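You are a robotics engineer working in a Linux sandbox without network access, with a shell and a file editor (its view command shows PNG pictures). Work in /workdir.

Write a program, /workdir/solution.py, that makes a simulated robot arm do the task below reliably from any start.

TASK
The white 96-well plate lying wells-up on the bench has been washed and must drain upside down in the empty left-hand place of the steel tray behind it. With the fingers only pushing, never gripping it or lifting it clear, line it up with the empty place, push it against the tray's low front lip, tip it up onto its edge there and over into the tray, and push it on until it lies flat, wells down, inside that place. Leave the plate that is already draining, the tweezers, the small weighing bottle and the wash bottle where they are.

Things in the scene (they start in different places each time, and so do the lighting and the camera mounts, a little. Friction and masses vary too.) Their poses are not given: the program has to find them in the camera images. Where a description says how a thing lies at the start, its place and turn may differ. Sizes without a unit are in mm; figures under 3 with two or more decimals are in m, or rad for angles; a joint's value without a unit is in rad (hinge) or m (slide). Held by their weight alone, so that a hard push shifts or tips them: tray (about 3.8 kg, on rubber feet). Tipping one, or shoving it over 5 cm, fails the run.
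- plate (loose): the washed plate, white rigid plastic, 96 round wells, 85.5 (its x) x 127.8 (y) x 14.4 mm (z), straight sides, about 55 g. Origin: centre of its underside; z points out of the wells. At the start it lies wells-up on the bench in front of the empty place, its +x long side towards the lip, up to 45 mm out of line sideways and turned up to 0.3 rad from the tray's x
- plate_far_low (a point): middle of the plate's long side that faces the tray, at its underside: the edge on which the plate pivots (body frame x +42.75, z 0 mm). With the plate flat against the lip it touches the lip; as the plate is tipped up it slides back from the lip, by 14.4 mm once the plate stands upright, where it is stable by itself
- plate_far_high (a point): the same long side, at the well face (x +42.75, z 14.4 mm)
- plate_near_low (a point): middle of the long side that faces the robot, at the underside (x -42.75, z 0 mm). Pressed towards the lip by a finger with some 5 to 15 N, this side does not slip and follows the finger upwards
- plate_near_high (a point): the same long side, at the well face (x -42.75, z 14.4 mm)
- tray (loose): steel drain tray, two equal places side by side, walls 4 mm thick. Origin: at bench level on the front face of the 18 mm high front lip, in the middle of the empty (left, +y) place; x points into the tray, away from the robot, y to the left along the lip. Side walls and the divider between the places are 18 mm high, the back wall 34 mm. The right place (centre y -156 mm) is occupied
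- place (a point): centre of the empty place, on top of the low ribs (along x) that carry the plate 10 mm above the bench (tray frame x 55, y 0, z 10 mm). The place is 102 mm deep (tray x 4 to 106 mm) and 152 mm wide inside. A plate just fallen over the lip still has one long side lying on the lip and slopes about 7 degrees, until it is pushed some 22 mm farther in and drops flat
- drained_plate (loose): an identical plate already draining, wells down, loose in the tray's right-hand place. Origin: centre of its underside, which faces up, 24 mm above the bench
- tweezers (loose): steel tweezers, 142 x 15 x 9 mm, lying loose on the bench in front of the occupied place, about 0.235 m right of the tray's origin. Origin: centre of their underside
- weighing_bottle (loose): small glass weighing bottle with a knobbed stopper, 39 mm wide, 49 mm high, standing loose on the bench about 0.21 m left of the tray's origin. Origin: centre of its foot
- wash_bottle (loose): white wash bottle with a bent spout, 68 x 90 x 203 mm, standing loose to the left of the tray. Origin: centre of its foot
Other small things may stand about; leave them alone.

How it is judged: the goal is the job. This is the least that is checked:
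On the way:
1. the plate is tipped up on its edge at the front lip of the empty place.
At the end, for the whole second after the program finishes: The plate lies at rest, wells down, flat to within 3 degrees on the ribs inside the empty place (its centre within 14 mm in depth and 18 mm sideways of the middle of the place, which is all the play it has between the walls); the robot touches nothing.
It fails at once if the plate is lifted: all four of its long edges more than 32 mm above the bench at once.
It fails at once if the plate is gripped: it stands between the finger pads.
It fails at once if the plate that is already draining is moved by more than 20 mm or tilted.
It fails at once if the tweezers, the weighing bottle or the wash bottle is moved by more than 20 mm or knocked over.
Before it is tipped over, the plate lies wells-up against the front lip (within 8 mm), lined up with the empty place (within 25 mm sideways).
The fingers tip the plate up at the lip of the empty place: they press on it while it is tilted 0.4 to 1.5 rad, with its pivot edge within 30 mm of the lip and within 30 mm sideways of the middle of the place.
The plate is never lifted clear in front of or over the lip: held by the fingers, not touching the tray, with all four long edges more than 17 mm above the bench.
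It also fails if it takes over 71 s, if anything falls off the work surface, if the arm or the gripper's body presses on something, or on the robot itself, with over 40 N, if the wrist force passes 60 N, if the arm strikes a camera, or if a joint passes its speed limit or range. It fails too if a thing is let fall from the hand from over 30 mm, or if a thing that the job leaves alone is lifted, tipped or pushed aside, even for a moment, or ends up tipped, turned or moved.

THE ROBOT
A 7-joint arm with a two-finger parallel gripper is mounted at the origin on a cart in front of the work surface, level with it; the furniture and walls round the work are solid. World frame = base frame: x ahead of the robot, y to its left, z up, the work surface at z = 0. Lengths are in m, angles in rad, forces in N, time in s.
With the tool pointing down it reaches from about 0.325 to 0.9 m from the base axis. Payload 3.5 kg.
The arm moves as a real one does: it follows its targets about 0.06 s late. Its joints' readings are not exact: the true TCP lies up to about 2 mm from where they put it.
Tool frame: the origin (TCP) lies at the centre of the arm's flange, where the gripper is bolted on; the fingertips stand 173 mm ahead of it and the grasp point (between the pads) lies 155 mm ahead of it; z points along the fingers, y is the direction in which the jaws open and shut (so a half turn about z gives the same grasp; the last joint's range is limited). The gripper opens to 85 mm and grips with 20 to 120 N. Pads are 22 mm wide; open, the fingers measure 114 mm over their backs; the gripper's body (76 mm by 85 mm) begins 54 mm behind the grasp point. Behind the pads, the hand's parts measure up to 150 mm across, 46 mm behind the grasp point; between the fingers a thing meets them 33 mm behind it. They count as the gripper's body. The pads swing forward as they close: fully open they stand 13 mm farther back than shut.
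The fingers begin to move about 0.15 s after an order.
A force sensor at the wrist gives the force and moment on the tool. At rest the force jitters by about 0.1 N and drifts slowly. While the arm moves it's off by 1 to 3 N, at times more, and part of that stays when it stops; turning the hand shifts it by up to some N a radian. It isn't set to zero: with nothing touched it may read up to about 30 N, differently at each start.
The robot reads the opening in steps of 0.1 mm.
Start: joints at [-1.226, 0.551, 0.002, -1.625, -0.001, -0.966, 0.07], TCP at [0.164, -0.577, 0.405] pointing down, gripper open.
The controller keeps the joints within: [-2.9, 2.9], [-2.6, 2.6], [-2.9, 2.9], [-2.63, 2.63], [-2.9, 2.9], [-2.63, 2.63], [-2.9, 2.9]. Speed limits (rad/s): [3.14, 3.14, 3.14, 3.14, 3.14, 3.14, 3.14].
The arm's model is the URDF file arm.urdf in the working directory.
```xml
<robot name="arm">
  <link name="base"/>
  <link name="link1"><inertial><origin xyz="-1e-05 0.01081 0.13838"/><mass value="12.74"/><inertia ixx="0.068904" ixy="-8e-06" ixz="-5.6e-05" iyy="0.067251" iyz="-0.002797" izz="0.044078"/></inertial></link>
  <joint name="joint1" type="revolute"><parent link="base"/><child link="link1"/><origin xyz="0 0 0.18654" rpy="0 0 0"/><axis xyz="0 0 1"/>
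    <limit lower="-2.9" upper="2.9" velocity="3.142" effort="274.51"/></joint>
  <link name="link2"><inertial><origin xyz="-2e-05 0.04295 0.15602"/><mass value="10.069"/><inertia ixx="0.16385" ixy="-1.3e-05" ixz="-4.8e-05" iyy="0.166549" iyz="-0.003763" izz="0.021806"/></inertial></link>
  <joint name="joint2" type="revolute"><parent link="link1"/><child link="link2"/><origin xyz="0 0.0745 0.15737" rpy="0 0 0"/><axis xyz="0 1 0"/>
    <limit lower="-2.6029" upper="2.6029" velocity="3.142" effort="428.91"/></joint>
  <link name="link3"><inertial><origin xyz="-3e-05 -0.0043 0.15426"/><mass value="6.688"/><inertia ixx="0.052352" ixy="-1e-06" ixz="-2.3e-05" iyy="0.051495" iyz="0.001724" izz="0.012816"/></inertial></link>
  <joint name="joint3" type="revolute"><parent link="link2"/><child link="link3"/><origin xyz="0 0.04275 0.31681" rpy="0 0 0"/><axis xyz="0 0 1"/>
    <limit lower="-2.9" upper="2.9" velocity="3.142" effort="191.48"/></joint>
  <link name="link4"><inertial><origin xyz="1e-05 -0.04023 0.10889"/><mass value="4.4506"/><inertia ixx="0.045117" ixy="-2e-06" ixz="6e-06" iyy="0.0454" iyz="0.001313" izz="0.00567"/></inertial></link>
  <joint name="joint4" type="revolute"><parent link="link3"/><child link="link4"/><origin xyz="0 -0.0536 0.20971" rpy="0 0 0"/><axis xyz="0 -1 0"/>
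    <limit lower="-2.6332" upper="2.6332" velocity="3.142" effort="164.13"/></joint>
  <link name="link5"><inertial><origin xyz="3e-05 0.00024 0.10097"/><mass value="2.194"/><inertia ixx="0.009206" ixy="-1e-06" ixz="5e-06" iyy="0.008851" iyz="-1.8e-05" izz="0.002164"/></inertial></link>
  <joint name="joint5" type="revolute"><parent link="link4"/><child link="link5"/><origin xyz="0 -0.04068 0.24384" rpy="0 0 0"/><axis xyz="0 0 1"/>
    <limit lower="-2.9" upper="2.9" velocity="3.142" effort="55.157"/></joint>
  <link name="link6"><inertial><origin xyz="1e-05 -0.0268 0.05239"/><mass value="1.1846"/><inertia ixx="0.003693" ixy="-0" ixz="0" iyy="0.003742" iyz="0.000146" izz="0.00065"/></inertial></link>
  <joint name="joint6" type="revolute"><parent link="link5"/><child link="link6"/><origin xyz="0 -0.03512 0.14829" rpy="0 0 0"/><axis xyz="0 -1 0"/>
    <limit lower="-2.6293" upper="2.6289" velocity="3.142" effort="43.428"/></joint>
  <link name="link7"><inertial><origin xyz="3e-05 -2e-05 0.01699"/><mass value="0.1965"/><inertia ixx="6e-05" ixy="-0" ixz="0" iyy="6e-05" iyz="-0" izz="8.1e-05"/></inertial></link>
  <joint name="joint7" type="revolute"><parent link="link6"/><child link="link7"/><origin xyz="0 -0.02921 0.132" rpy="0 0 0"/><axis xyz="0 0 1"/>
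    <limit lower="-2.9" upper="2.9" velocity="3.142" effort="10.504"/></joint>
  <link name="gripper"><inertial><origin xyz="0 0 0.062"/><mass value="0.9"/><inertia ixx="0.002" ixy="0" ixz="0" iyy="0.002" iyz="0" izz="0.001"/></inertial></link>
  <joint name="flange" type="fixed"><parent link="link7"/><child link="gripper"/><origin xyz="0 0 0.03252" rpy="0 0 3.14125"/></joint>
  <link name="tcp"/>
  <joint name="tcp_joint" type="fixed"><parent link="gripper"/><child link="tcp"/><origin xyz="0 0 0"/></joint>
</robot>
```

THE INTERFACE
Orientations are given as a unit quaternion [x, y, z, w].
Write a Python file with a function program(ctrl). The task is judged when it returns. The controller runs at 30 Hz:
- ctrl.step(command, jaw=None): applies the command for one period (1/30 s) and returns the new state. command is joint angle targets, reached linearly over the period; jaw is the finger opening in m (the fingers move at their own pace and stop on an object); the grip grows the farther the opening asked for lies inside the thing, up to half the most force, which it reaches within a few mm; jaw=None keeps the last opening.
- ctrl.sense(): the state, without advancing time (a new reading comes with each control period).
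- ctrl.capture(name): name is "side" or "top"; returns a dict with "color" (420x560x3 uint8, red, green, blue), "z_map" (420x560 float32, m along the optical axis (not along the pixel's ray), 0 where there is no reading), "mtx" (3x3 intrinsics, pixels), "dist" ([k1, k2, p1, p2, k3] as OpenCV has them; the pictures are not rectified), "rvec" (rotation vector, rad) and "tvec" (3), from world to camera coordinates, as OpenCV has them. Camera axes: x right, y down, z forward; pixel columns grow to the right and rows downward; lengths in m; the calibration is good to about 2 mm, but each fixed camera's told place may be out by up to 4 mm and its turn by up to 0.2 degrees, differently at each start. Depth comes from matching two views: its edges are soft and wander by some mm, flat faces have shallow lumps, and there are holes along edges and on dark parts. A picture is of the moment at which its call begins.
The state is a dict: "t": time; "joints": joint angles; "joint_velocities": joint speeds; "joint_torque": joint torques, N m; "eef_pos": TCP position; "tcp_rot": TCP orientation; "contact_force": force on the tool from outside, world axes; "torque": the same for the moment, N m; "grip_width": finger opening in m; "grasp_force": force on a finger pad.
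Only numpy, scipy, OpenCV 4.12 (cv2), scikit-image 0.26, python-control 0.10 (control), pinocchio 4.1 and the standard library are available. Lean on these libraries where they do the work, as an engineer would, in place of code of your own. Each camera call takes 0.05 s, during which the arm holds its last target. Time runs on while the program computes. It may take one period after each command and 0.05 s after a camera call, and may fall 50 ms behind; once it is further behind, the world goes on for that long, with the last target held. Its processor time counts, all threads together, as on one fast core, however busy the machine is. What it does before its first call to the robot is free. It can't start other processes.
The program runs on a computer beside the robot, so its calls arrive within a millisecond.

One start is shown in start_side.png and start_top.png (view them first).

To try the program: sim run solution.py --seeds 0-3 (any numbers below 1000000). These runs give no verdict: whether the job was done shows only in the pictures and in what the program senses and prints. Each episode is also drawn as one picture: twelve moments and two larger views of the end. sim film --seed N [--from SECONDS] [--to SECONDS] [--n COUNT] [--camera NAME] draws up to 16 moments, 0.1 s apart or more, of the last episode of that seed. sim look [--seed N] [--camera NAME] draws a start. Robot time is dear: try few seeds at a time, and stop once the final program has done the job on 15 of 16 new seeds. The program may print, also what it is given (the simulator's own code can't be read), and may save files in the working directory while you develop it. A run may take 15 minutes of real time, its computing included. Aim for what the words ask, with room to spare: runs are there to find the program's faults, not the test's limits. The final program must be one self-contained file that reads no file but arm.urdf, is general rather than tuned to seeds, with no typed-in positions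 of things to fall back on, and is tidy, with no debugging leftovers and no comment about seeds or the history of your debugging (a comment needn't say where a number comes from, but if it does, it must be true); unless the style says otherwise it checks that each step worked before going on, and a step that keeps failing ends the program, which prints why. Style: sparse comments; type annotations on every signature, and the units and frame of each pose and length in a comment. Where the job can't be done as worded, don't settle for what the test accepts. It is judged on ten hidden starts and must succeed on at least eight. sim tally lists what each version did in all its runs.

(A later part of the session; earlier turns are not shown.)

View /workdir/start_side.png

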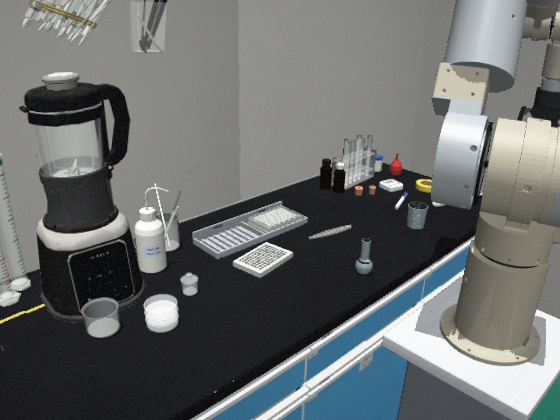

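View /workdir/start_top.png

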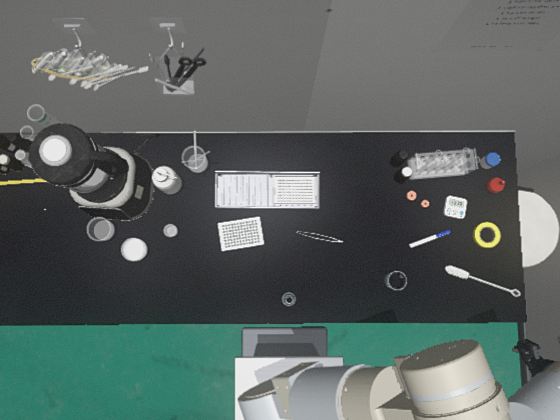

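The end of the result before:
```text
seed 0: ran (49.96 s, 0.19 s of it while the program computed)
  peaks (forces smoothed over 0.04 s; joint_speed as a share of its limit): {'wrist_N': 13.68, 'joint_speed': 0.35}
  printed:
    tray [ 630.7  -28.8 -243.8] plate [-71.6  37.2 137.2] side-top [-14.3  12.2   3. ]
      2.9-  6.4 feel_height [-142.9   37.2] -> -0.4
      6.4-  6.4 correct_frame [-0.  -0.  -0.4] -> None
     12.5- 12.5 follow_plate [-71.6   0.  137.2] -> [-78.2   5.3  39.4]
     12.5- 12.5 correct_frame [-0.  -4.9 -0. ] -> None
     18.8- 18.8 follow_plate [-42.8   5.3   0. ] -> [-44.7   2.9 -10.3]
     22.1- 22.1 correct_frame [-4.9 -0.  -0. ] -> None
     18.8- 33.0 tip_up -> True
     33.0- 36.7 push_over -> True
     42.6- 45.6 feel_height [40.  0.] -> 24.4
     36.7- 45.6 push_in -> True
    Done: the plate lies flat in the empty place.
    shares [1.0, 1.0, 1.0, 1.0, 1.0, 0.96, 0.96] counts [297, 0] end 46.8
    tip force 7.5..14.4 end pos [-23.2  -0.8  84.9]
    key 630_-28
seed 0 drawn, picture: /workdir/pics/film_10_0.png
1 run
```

```bash
cd /workdir; cat > dev/show.py <<'E'
import sys,pickle,numpy as np,cv2,glob,os
import matplotlib;matplotlib.use('Agg');import matplotlib.pyplot as plt
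sys.path.insert(0,'.');import solution as S
n=int(sys.argv[1]);fs=sorted(glob.glob('dev/r_*.pkl'),key=os.path.getmtime)[-n:]
fig,ax=plt.subplots(n,4,figsize=(18,2.9*n),squeeze=False,width_ratios=[1.3,1.3,1,1.6])
for a,f in zip(ax,fs):
    d=pickle.load(open(f,'rb'));L=d['log']
    X,Y=np.meshgrid(np.arange(.14,-.16,-.001),np.arange(.28,-.33,-.001),indexing='ij');P=np.dstack([X,Y])@S.turn(d['tray'][2]).T+d['tray'][:2]
    b=S.View(d['shots'][0][1]).brightness(P,.02);e=S.View(d['shots'][-1][1]).brightness(P,.02)
    a[0].imshow(e,cmap='gray');a[0].set_title(f);a[1].imshow(e-b,cmap='bwr',vmin=-100,vmax=100)
    s=d['shots'][-2][1];u,v=cv2.projectPoints(np.r_[d['side'][:2],0.][None],s['rvec'],s['tvec'],s['mtx'],s['dist'])[0].ravel().astype(int)
    a[2].imshow(s['color'][v-45:v+20,u-50:u+50],interpolation='lanczos')
    a[3].plot(L[:,0],L[:,7:10]);a[3].grid()
    for k in a[:3]:k.axis('off')
plt.tight_layout();plt.savefig('dev/a.png',dpi=90)
E
python dev/show.py 1; sim film --seed 0 --from 22 --to 43 --n 16 --camera side
```

View /workdir/dev/a.png

```text
picture: /workdir/pics/part_0_0.png
```

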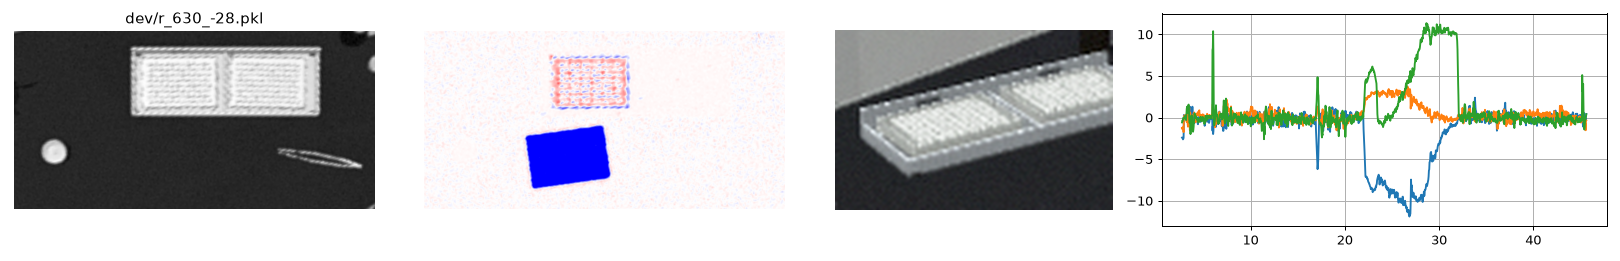

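View /workdir/pics/part_0_0.png

```bash
cd /workdir; sim run dev/wrap.py --seeds 1-5; python dev/show.py 5
```

View /workdir/dev/a.png

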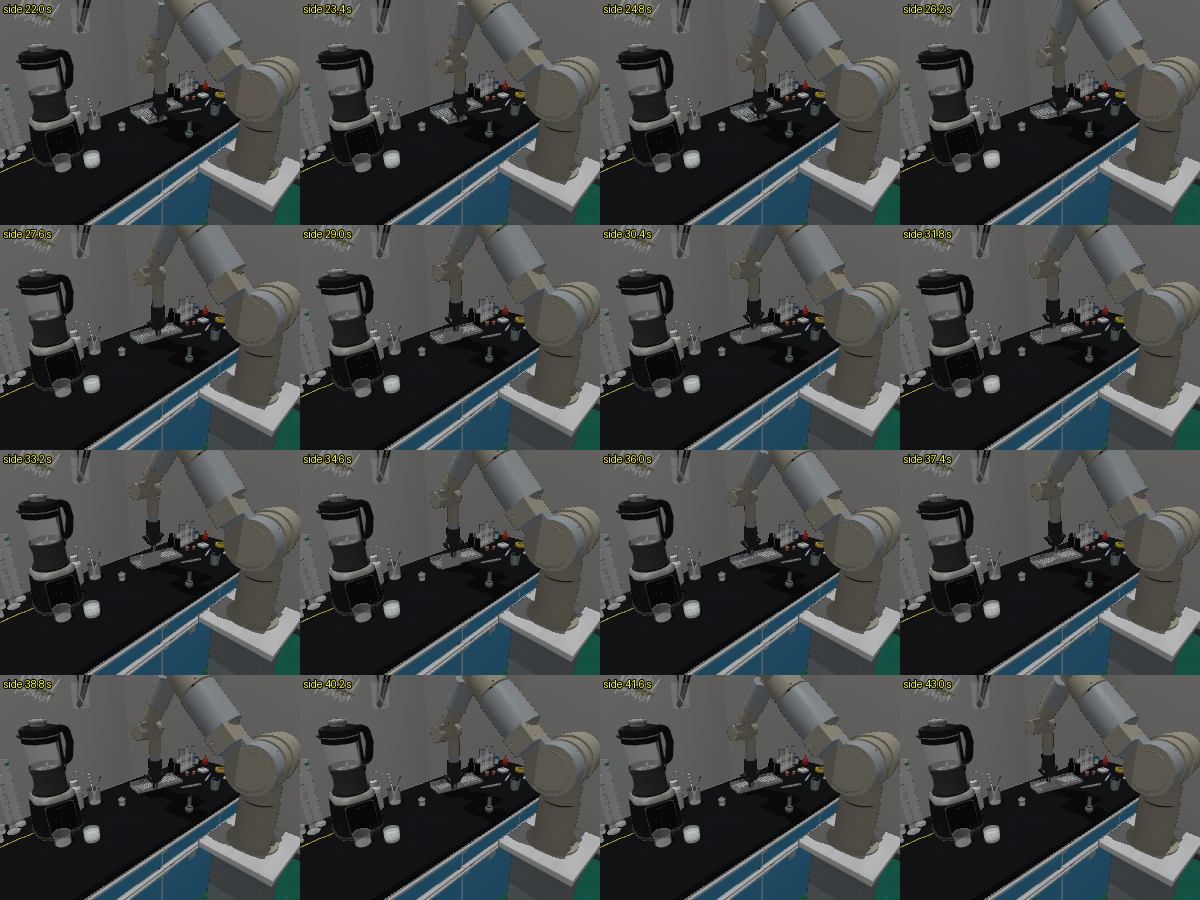

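```text
seed 1: ran (49.7 s, 0.2 s of it while the program computed)
  peaks (forces smoothed over 0.04 s; joint_speed as a share of its limit): {'wrist_N': 15.45, 'joint_speed': 0.34}
  printed:
    tray [577.4   6.3 223.8] plate [-82.   -7.  -54.6] side-top [ 2.  -7.5 -2.1]
      2.8-  6.3 feel_height [-152.   -7.] -> -0.2
      6.3-  6.3 correct_frame [-0.  -0.  -0.2] -> None
     11.3- 11.3 follow_plate [-82.   -0.  -54.6] -> [-82.9   1.2 -37.2]
     11.3- 11.3 correct_frame [-0.  -1.1 -0. ] -> None
     18.1- 18.1 follow_plate [-42.8   1.2   0. ] -> [-43.6   2.9   2.7]
     21.8- 21.8 correct_frame [-0.4 -0.  -0. ] -> None
     18.1- 32.7 tip_up -> True
     32.7- 36.3 push_over -> True
     42.2- 45.4 feel_height [40.  0.] -> 24.4
     36.3- 45.4 push_in -> True
    Done: the plate lies flat in the empty place.
    shares [1.0, 1.0, 1.0, 1.0, 1.0, 1.0, 1.0] counts [319, 0] end 46.6
    tip force 7.1..16.0 end pos [-23.7  -0.6  84.9]
    key 577_6
seed 2: ran (58.78 s, 0.21 s of it while the program computed)
  peaks (forces smoothed over 0.04 s; joint_speed as a share of its limit): {'wrist_N': 15.75, 'joint_speed': 0.36}
  printed:
    tray [ 571.8   25.7 -204.8] plate [ -76.3   20.5 -267.1] side-top [-3.8  7.7 -0.5]
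      3.0-  6.5 feel_height [-150.3   20.5] -> -0.2
      6.5-  6.5 correct_frame [-0.  -0.  -0.2] -> None
     12.1- 12.2 follow_plate [ -76.3    0.  -267.1] -> [ -75.4    5.  -250.6]
     12.2- 12.2 correct_frame [-0.  -7.8 -0. ] -> None
     17.8- 17.8 follow_plate [-42.8   5.    0. ] -> [-51.5   9.5 -90.2]
     22.7- 22.8 follow_plate [-51.5   0.  -90.2] -> [-51.   -1.4 -76. ]
     22.8- 22.8 correct_frame [0.  0.9 0. ] -> None
     27.8- 27.8 follow_plate [-42.8  -1.4   0. ] -> [-46.   -1.1 -35.1]
     30.9- 30.9 correct_frame [-7.5 -0.  -0. ] -> None
     27.8- 41.8 tip_up -> True
     41.8- 45.4 push_over -> True
     51.3- 54.4 feel_height [40.  0.] -> 24.4
     45.4- 54.4 push_in -> True
    Done: the plate lies flat in the empty place.
    shares [1.0, 1.0, 1.0, 1.0, 1.0, 1.0, 1.0, 1.0, 1.0, 0.98, 0.98] counts [451, 0] end 55.6
    tip force 2.7..16.3 end pos [-23.5  -1.2  84.9]
    key 571_25
seed 3: ran (50.04 s, 0.21 s of it while the program computed)
  peaks (forces smoothed over 0.04 s; joint_speed as a share of its limit): {'wrist_N': 14.28, 'joint_speed': 0.35}
  printed:
    tray [598.8  66.   42.8] plate [ -86.8   -5.8 -204.6] side-top [ 3.1 -0.2  2.1]
      3.0-  6.5 feel_height [-159.5   -5.8] -> -0.2
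      6.5-  6.5 correct_frame [-0.  -0.  -0.2] -> None
     11.6- 11.6 follow_plate [ -86.8   -0.  -204.6] -> [ -87.2   -5.7 -202.2]
     11.6- 11.6 correct_frame [0.  7.8 0. ] -> None
     18.5- 18.6 follow_plate [-42.8  -5.7   0. ] -> [-43.3   2.8   0.8]
     22.1- 22.1 correct_frame [-1.9 -0.  -0. ] -> None
     18.6- 33.0 tip_up -> True
     33.0- 36.7 push_over -> True
     42.6- 45.7 feel_height [40.  0.] -> 24.3
     36.7- 45.7 push_in -> True
    Done: the plate lies flat in the empty place.
    shares [1.0, 1.0, 1.0, 1.0, 1.0, 1.0, 1.0] counts [372, 0] end 46.9
    tip force 3.6..14.8 end pos [-23.5  -0.9  84.9]
    key 598_65
seed 4: ran (50.61 s, 0.21 s of it while the program computed)
  peaks (forces smoothed over 0.04 s; joint_speed as a share of its limit): {'wrist_N': 13.84, 'joint_speed': 0.36}
  printed:
    tray [ 598.3   66.3 -213.1] plate [ -75.7  -11.3 -195. ] side-top [-0.3  4.5  5.9]
      3.0-  6.6 feel_height [-148.1  -11.3] -> -0.2
      6.6-  6.6 correct_frame [-0.  -0.  -0.2] -> None
     11.8- 11.9 follow_plate [ -75.7   -0.  -195. ] -> [ -76.7   -3.1 -184.5]
     11.9- 11.9 correct_frame [0.  4.8 0. ] -> None
     18.7- 18.8 follow_plate [-42.8  -3.1   0. ] -> [-44.1   2.6  -4.3]
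     22.7- 22.7 correct_frame [2.8 0.  0. ] -> None
     18.8- 33.6 tip_up -> True
     33.6- 37.2 push_over -> True
     43.1- 46.3 feel_height [40.  0.] -> 24.3
     37.2- 46.3 push_in -> True
    Done: the plate lies flat in the empty place.
    shares [1.0, 1.0, 1.0, 1.0, 1.0, 1.0, 1.0] counts [475, 0] end 47.5
    tip force 7.1..14.0 end pos [-23.5  -0.7  84.9]
    key 598_66
seed 5: ran (69.94 s, 0.21 s of it while the program computed)
  peaks (forces smoothed over 0.04 s; joint_speed as a share of its limit): {'wrist_N': 15.92, 'joint_speed': 0.34}
  printed:
    tray [ 574.7    2.  -109.4] plate [ -87.4  -10.6 -271.9] side-top [ 0.8 -0.7  0.8]
      2.9-  6.4 feel_height [-161.6  -10.6] -> -0.2
      6.4-  6.4 correct_frame [-0.  -0.  -0.2] -> None
     11.7- 11.7 follow_plate [ -87.4   -0.  -271.9] -> [ -88.4   -1.2 -252.4]
     11.7- 11.7 correct_frame [0. 4. 0.] -> None
     18.4- 18.5 follow_plate [-42.8  -1.2   0. ] -> [-47.8   6.  -66.8]
     23.2- 23.3 follow_plate [-47.8   0.  -66.8] -> [-47.8   6.  -69.3]
     23.3- 23.3 correct_frame [-0.  -6.5 -0. ] -> None
     28.5- 28.5 follow_plate [-42.8   6.    0. ] -> [-47.    5.5 -55.2]
     33.2- 33.3 follow_plate [-47.    0.  -55.2] -> [-46.6   1.4 -49.1]
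     33.3- 33.3 correct_frame [-0.  -1.7 -0. ] -> None
     38.5- 38.6 follow_plate [-42.8   1.4   0. ] -> [-45.1   1.2 -28.9]
     42.0- 42.0 correct_frame [-2.7 -0.  -0. ] -> None
     38.6- 52.9 tip_up -> True
     52.9- 56.6 push_over -> True
     62.5- 65.6 feel_height [40.  0.] -> 24.3
     56.6- 65.6 push_in -> True
    Done: the plate lies flat in the empty place.
    shares [1.0, 1.0, 1.0, 1.0, 1.0, 1.0, 1.0, 1.0, 1.0, 1.0, 1.0, 1.0, 1.0, 1.0, 1.0] counts [409, 0] end 66.8
    tip force 6.1..16.5 end pos [-23.4  -0.8  84.8]
    key 574_1
seed 1 drawn, picture: /workdir/pics/film_15_1.png
seed 2 drawn, picture: /workdir/pics/film_15_2.png
seed 3 drawn, picture: /workdir/pics/film_15_3.png
seed 4 drawn, picture: /workdir/pics/film_15_4.png
seed 5 drawn, picture: /workdir/pics/film_15_5.png
5 run
```

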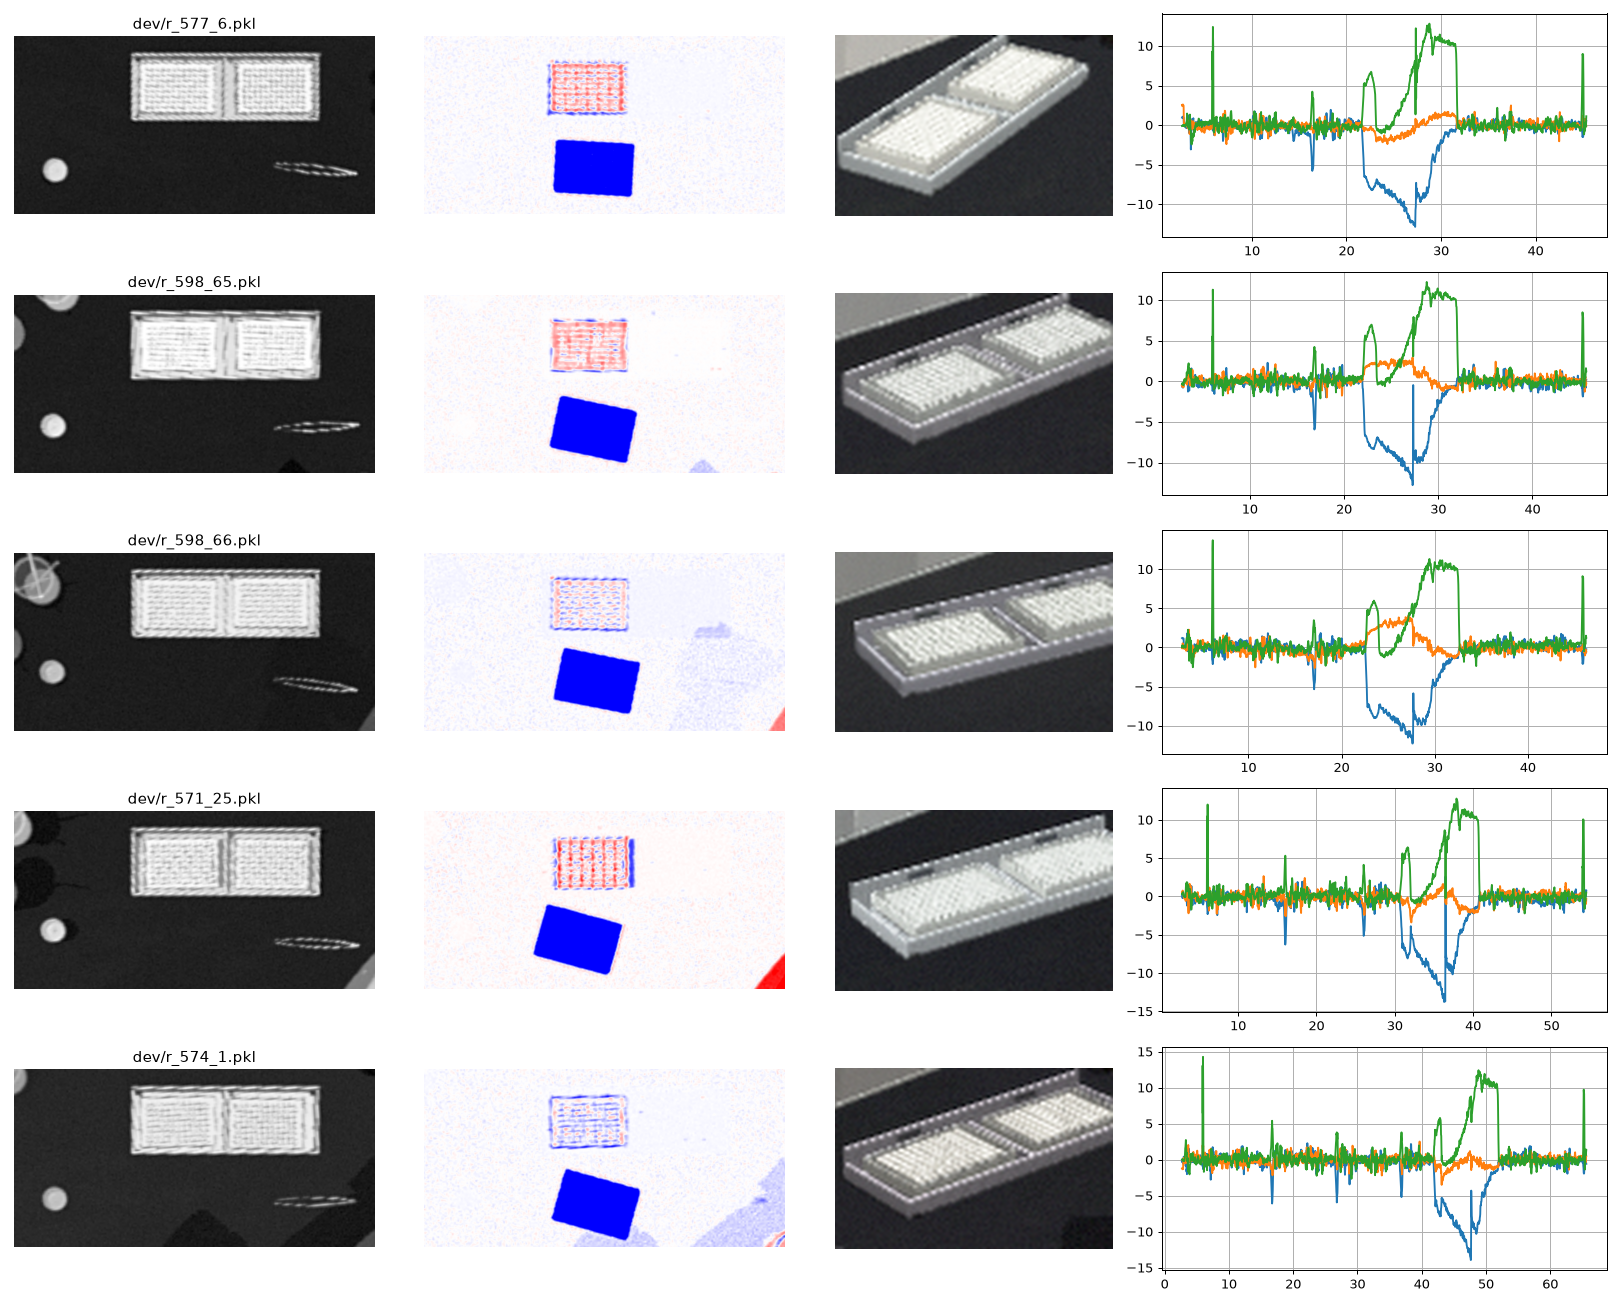

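```bash
cd /workdir; python - <<'E'
import pickle,numpy as np
np.set_printoptions(precision=1,suppress=True,linewidth=170)
for k in('571_25','598_65'):
    L=pickle.load(open(f'dev/r_{k}.pkl','rb'))['log'];T=L[L[:,-1]>0][60:];i=np.linalg.norm(T[:,7:10],axis=1).argmin();print(T[i-3:i+6,:10])
L=pickle.load(open(f'dev/r_574_1.pkl','rb'))['log'];print(L[(L[:,0]>16.3)&(L[:,0]<16.9),:10])
s=open('solution.py').read()
def rep(a,b):
    global s
    assert s.count(a)==1,a
    s=s.replace(a,b)
rep("0.011, 0.0115  #","0.011, 0.009  #")
rep("DEADLINE = 68.0","DEADLINE = 69.0")
rep('''    def lower_at(self''','''    def lean(self, force: float) -> None:
        """Press along x with force (N), yielding along y, until the tip comes to rest."""
        gain = 0.0018  # m/s per N
        trail = []
        for _ in range(round(3.0 / DT)):
            self.step(self.target + gain * DT * (force * X + self.force * [1, 1, 0]))
            trail.append(self.position)
            if len(trail) > 12 and np.linalg.norm(trail[-1] - trail[-8]) < 0.0002:
                return

    def lower_at(self''')
rep('''def arc(tilt''','''def offset(plate: Array) -> float:
    """How far out of line (m, tray y) a plate at this planar pose will be once squared."""
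    return plate[1] - 0.028 * plate[2]


def arc(tilt''')
a=s.index("        for _ in range(TRIES + 1):");b=s.index("    def line_up")
s=s[:a]+'''        for _ in range(2 * TRIES):
            if abs(offset(plate)) > IN_LINE:
                plate = self.line_up(plate)
                continue
            self.push_to_lip(plate)
            self.hand.move(self.hand.target - 0.006 * X)
            plate = self.look(self.SEATED)
            if np.all(np.abs(plate - self.SEATED) < [0.004, 1.5 * IN_LINE, 0.04]):
                return
        raise StepFailed("could not get the plate lined up against the lip")

'''+s[b:]
rep("hand, side = self.hand, np.sign(plate[1])","hand, side = self.hand, np.sign(offset(plate))\n        goal = plate - offset(plate) * Y")
rep("end = np.array([plate[0], side * beside(plate * [1, 1, 0.5]), SIDE_Z])","end = np.array([goal[0], goal[1] + side * beside(goal), SIDE_Z])")
rep("self.look(plate * [1, 0, 1])","self.look(goal)")
rep('"""Push until the lip resists;','"""Push until the plate is flat against the lip;')
rep("y = plate[1] + 0.05 * plate[2]","y = plate[1] + 0.08 * plate[2]")
rep('''meet the lip")
''','''meet the lip")
        hand.lean(0.8 * TIP_FORCE)  # frees a plate that has wedged on one corner
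''')
rep('''        gain = 0.0006''','''        shift = hand.target[1] * Y - FINGER_X * X  # m, from the pressed spot to the tip
        gain = 0.0006''')
rep("np.r_[np.zeros(round(0.7 / DT)), np.radians(88) * progress]","np.radians(88) * progress")
rep("arc(tilt) - FINGER_X * X + squeeze","arc(tilt) + shift + squeeze")
rep('"""Push until the plate is flat against the lip; the fingers are left pressing on the plate."""','"""Push the plate flat against the lip; the fingers are left pressing on it."""')
open('solution.py','w').write(s)
w=open('dev/wrap.py').read().replace("[21:]","").replace("for n in('tip_up'","hook(S.Hand,'lean')\nfor n in('tip_up'")
open('dev/wrap.py','w').write(w)
E
sim run dev/wrap.py --seeds 2; sim run dev/wrap.py --seeds 5; python dev/show.py 2
```

View /workdir/dev/a.png

```text
[[ 36.4 -71.6   0.   62.1 -78.8  -2.1  60.1 -13.7   1.4   8.6]
 [ 36.4 -71.2   0.   62.6 -78.5  -2.1  60.7 -13.5   0.7   8.1]
 [ 36.4 -70.8   0.   63.1 -78.1  -2.1  61.2 -13.7   0.5   8.4]
 [ 36.5 -70.4   0.   63.6 -75.   -1.6  61.8   2.6  -0.8  -0.2]
 [ 36.5 -69.7   0.   63.9 -74.   -1.5  62.7  -8.    0.1   7.3]
 [ 36.5 -69.3   0.   64.3 -73.7  -1.7  63.1  -7.5  -0.6   5.9]
 [ 36.6 -68.8   0.   64.7 -73.1  -1.5  63.6  -8.1  -1.    7.2]
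 [ 36.6 -68.3   0.   65.1 -73.   -1.6  63.8  -8.   -0.2   5.7]
 [ 36.6 -67.8   0.   65.5 -72.6  -1.7  64.1  -8.9  -0.    7.2]]
[[ 27.2 -76.9   0.   56.3 -84.5  -0.6  54.  -12.2   2.8   6.4]
 [ 27.3 -76.5   0.   56.9 -84.2  -0.6  54.6 -12.8   2.9   6.9]
 [ 27.3 -76.1   0.   57.4 -83.8  -0.6  55.1 -12.7   2.7   7. ]
 [ 27.3 -75.8   0.   58.  -81.7  -0.6  55.7  -0.5   1.9   3.1]
 [ 27.4 -75.2   0.   58.4 -80.8  -0.6  56.6  -9.    1.7   7.9]
 [ 27.4 -74.8   0.   58.9 -80.6  -0.7  57.1  -8.6   1.8   5.3]
 [ 27.4 -74.4   0.   59.4 -80.1  -0.6  57.7  -9.5   0.8   6.8]
 [ 27.5 -74.    0.   59.9 -79.9  -0.7  58.   -9.3   1.5   5.7]
 [ 27.5 -73.5   0.   60.3 -79.5  -0.7  58.5  -9.7   1.8   6.5]]
[[  16.3 -104.9  -13.8    4.  -105.7  -13.8    4.    -0.2   -0.4    0. ]
 [  16.4 -104.5  -13.8    4.  -105.2  -13.8    4.    -0.3   -0.4    0.1]
 [  16.4 -104.1  -13.8    4.  -104.8  -13.8    4.    -0.1   -0.5   -0.1]
 [  16.4 -103.7  -13.8    4.  -104.6  -13.9    4.    -0.4   -0.8    0. ]
 [  16.5 -103.3  -13.8    4.  -104.4  -14.     4.    -0.7   -0.6    0.3]
 [  16.5 -102.9  -13.8    4.  -104.2  -14.     4.    -1.3   -0.8    1. ]
 [  16.5 -102.5  -13.8    4.  -104.1  -14.1    3.9   -1.9   -1.     1.4]
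 [  16.6 -102.1  -13.8    4.  -103.9  -14.2    3.9   -2.2   -1.3    1.5]
 [  16.6 -101.7  -13.8    4.  -103.8  -14.2    3.9   -3.    -1.     2. ]
 [  16.6 -101.3  -13.8    4.  -103.6  -14.3    3.9   -3.8   -1.1    3. ]
 [  16.7 -100.9  -13.8    4.  -103.5  -14.4    3.9   -4.8   -1.4    3.8]
 [  16.7 -100.9  -13.8    4.  -103.3  -14.5    3.9   -5.5   -1.4    4.5]
 [  16.7 -101.2  -13.8    4.  -103.2  -14.6    3.9   -6.1   -1.5    5.4]
 [  16.8 -101.7  -13.8    4.  -103.2  -14.6    3.8   -5.8   -1.9    4.4]
 [  16.8 -102.5  -13.8    4.  -103.2  -14.6    3.8   -5.2   -2.2    4.3]
 [  16.8 -103.4  -13.8    4.  -103.2  -14.5    3.8   -4.3   -1.9    3.3]
 [  16.9 -104.3  -13.8    4.  -103.2  -14.4    3.6   -2.8   -1.3    2.4]
 [  16.9 -105.1  -13.8    4.  -103.3  -14.3    3.5   -1.1   -0.9    0.7]]
seed 2: ran (54.66 s, 0.21 s of it while the program computed)
  peaks (forces smoothed over 0.04 s; joint_speed as a share of its limit): {'wrist_N': 16.06, 'joint_speed': 0.36}
  printed:
    tray [ 571.8   25.7 -204.8] plate [ -76.3   20.5 -267.1] side-top [-3.8  7.7 -0.5]
      3.0-  6.5 feel_height [-149.7   20.5] -> -0.2
      6.5-  6.5 correct_frame [-0.  -0.  -0.2] -> None
     12.2- 12.3 follow_plate [ -76.3   -7.5 -267.1] -> [ -75.    -1.7 -244.7]
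     12.3- 12.3 correct_frame [-0.  -5.2 -0. ] -> None
     17.0- 17.1 follow_plate [ -75.    -6.9 -244.7] -> [ -74.5   -6.5 -237.3]
     17.1- 17.1 correct_frame [-0.  -0.1 -0. ] -> None
     21.6- 22.0 lean -> None
     23.8- 23.9 follow_plate [-42.8   0.    0. ] -> [-43.8   2.7  -1.2]
     27.1- 27.5 lean -> None
     27.5- 27.5 correct_frame [-5.9 -0.  -0. ] -> None
     23.9- 37.6 tip_up -> True
     37.6- 41.3 push_over -> True
     47.2- 50.3 feel_height [40.  0.] -> 24.4
     41.3- 50.3 push_in -> True
    Done: the plate lies flat in the empty place.
    shares [1.0, 1.0, 1.0, 1.0, 1.0, 1.0, 1.0, 0.98, 0.98] counts [479, 0] end 51.5
    tip force 2.7..16.4 end pos [-23.9   0.3  85. ]
    key 571_25
seed 2 drawn, picture: /workdir/pics/film_16_2.png
1 run
seed 5: ran (50.68 s, 0.21 s of it while the program computed)
  peaks (forces smoothed over 0.04 s; joint_speed as a share of its limit): {'wrist_N': 15.22, 'joint_speed': 0.34}
  printed:
    tray [ 574.7    2.  -109.4] plate [ -87.4  -10.6 -271.9] side-top [ 0.8 -0.7  0.8]
      2.9-  6.4 feel_height [-160.9  -10.6] -> -0.2
      6.4-  6.4 correct_frame [-0.  -0.  -0.2] -> None
     11.6- 12.1 lean -> None
     13.8- 13.9 follow_plate [-42.8   0.    0. ] -> [-45.7   4.3  48.8]
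     17.4- 17.8 lean -> None
     19.5- 19.6 follow_plate [-42.8   0.    0. ] -> [-45.1   4.6  37.9]
     23.0- 23.5 lean -> None
     23.5- 23.5 correct_frame [-2.9 -0.  -0. ] -> None
     19.6- 33.7 tip_up -> True
     33.7- 37.3 push_over -> True
     43.2- 46.3 feel_height [40.  0.] -> 24.3
     37.3- 46.3 push_in -> True
    Done: the plate lies flat in the empty place.
    shares [1.0, 1.0, 1.0, 1.0, 1.0, 1.0, 1.0] counts [378, 0] end 47.5
    tip force 7.5..15.6 end pos [-23.7   0.6  84.8]
    key 574_1
seed 5 drawn, picture: /workdir/pics/film_17_5.png
1 run
```

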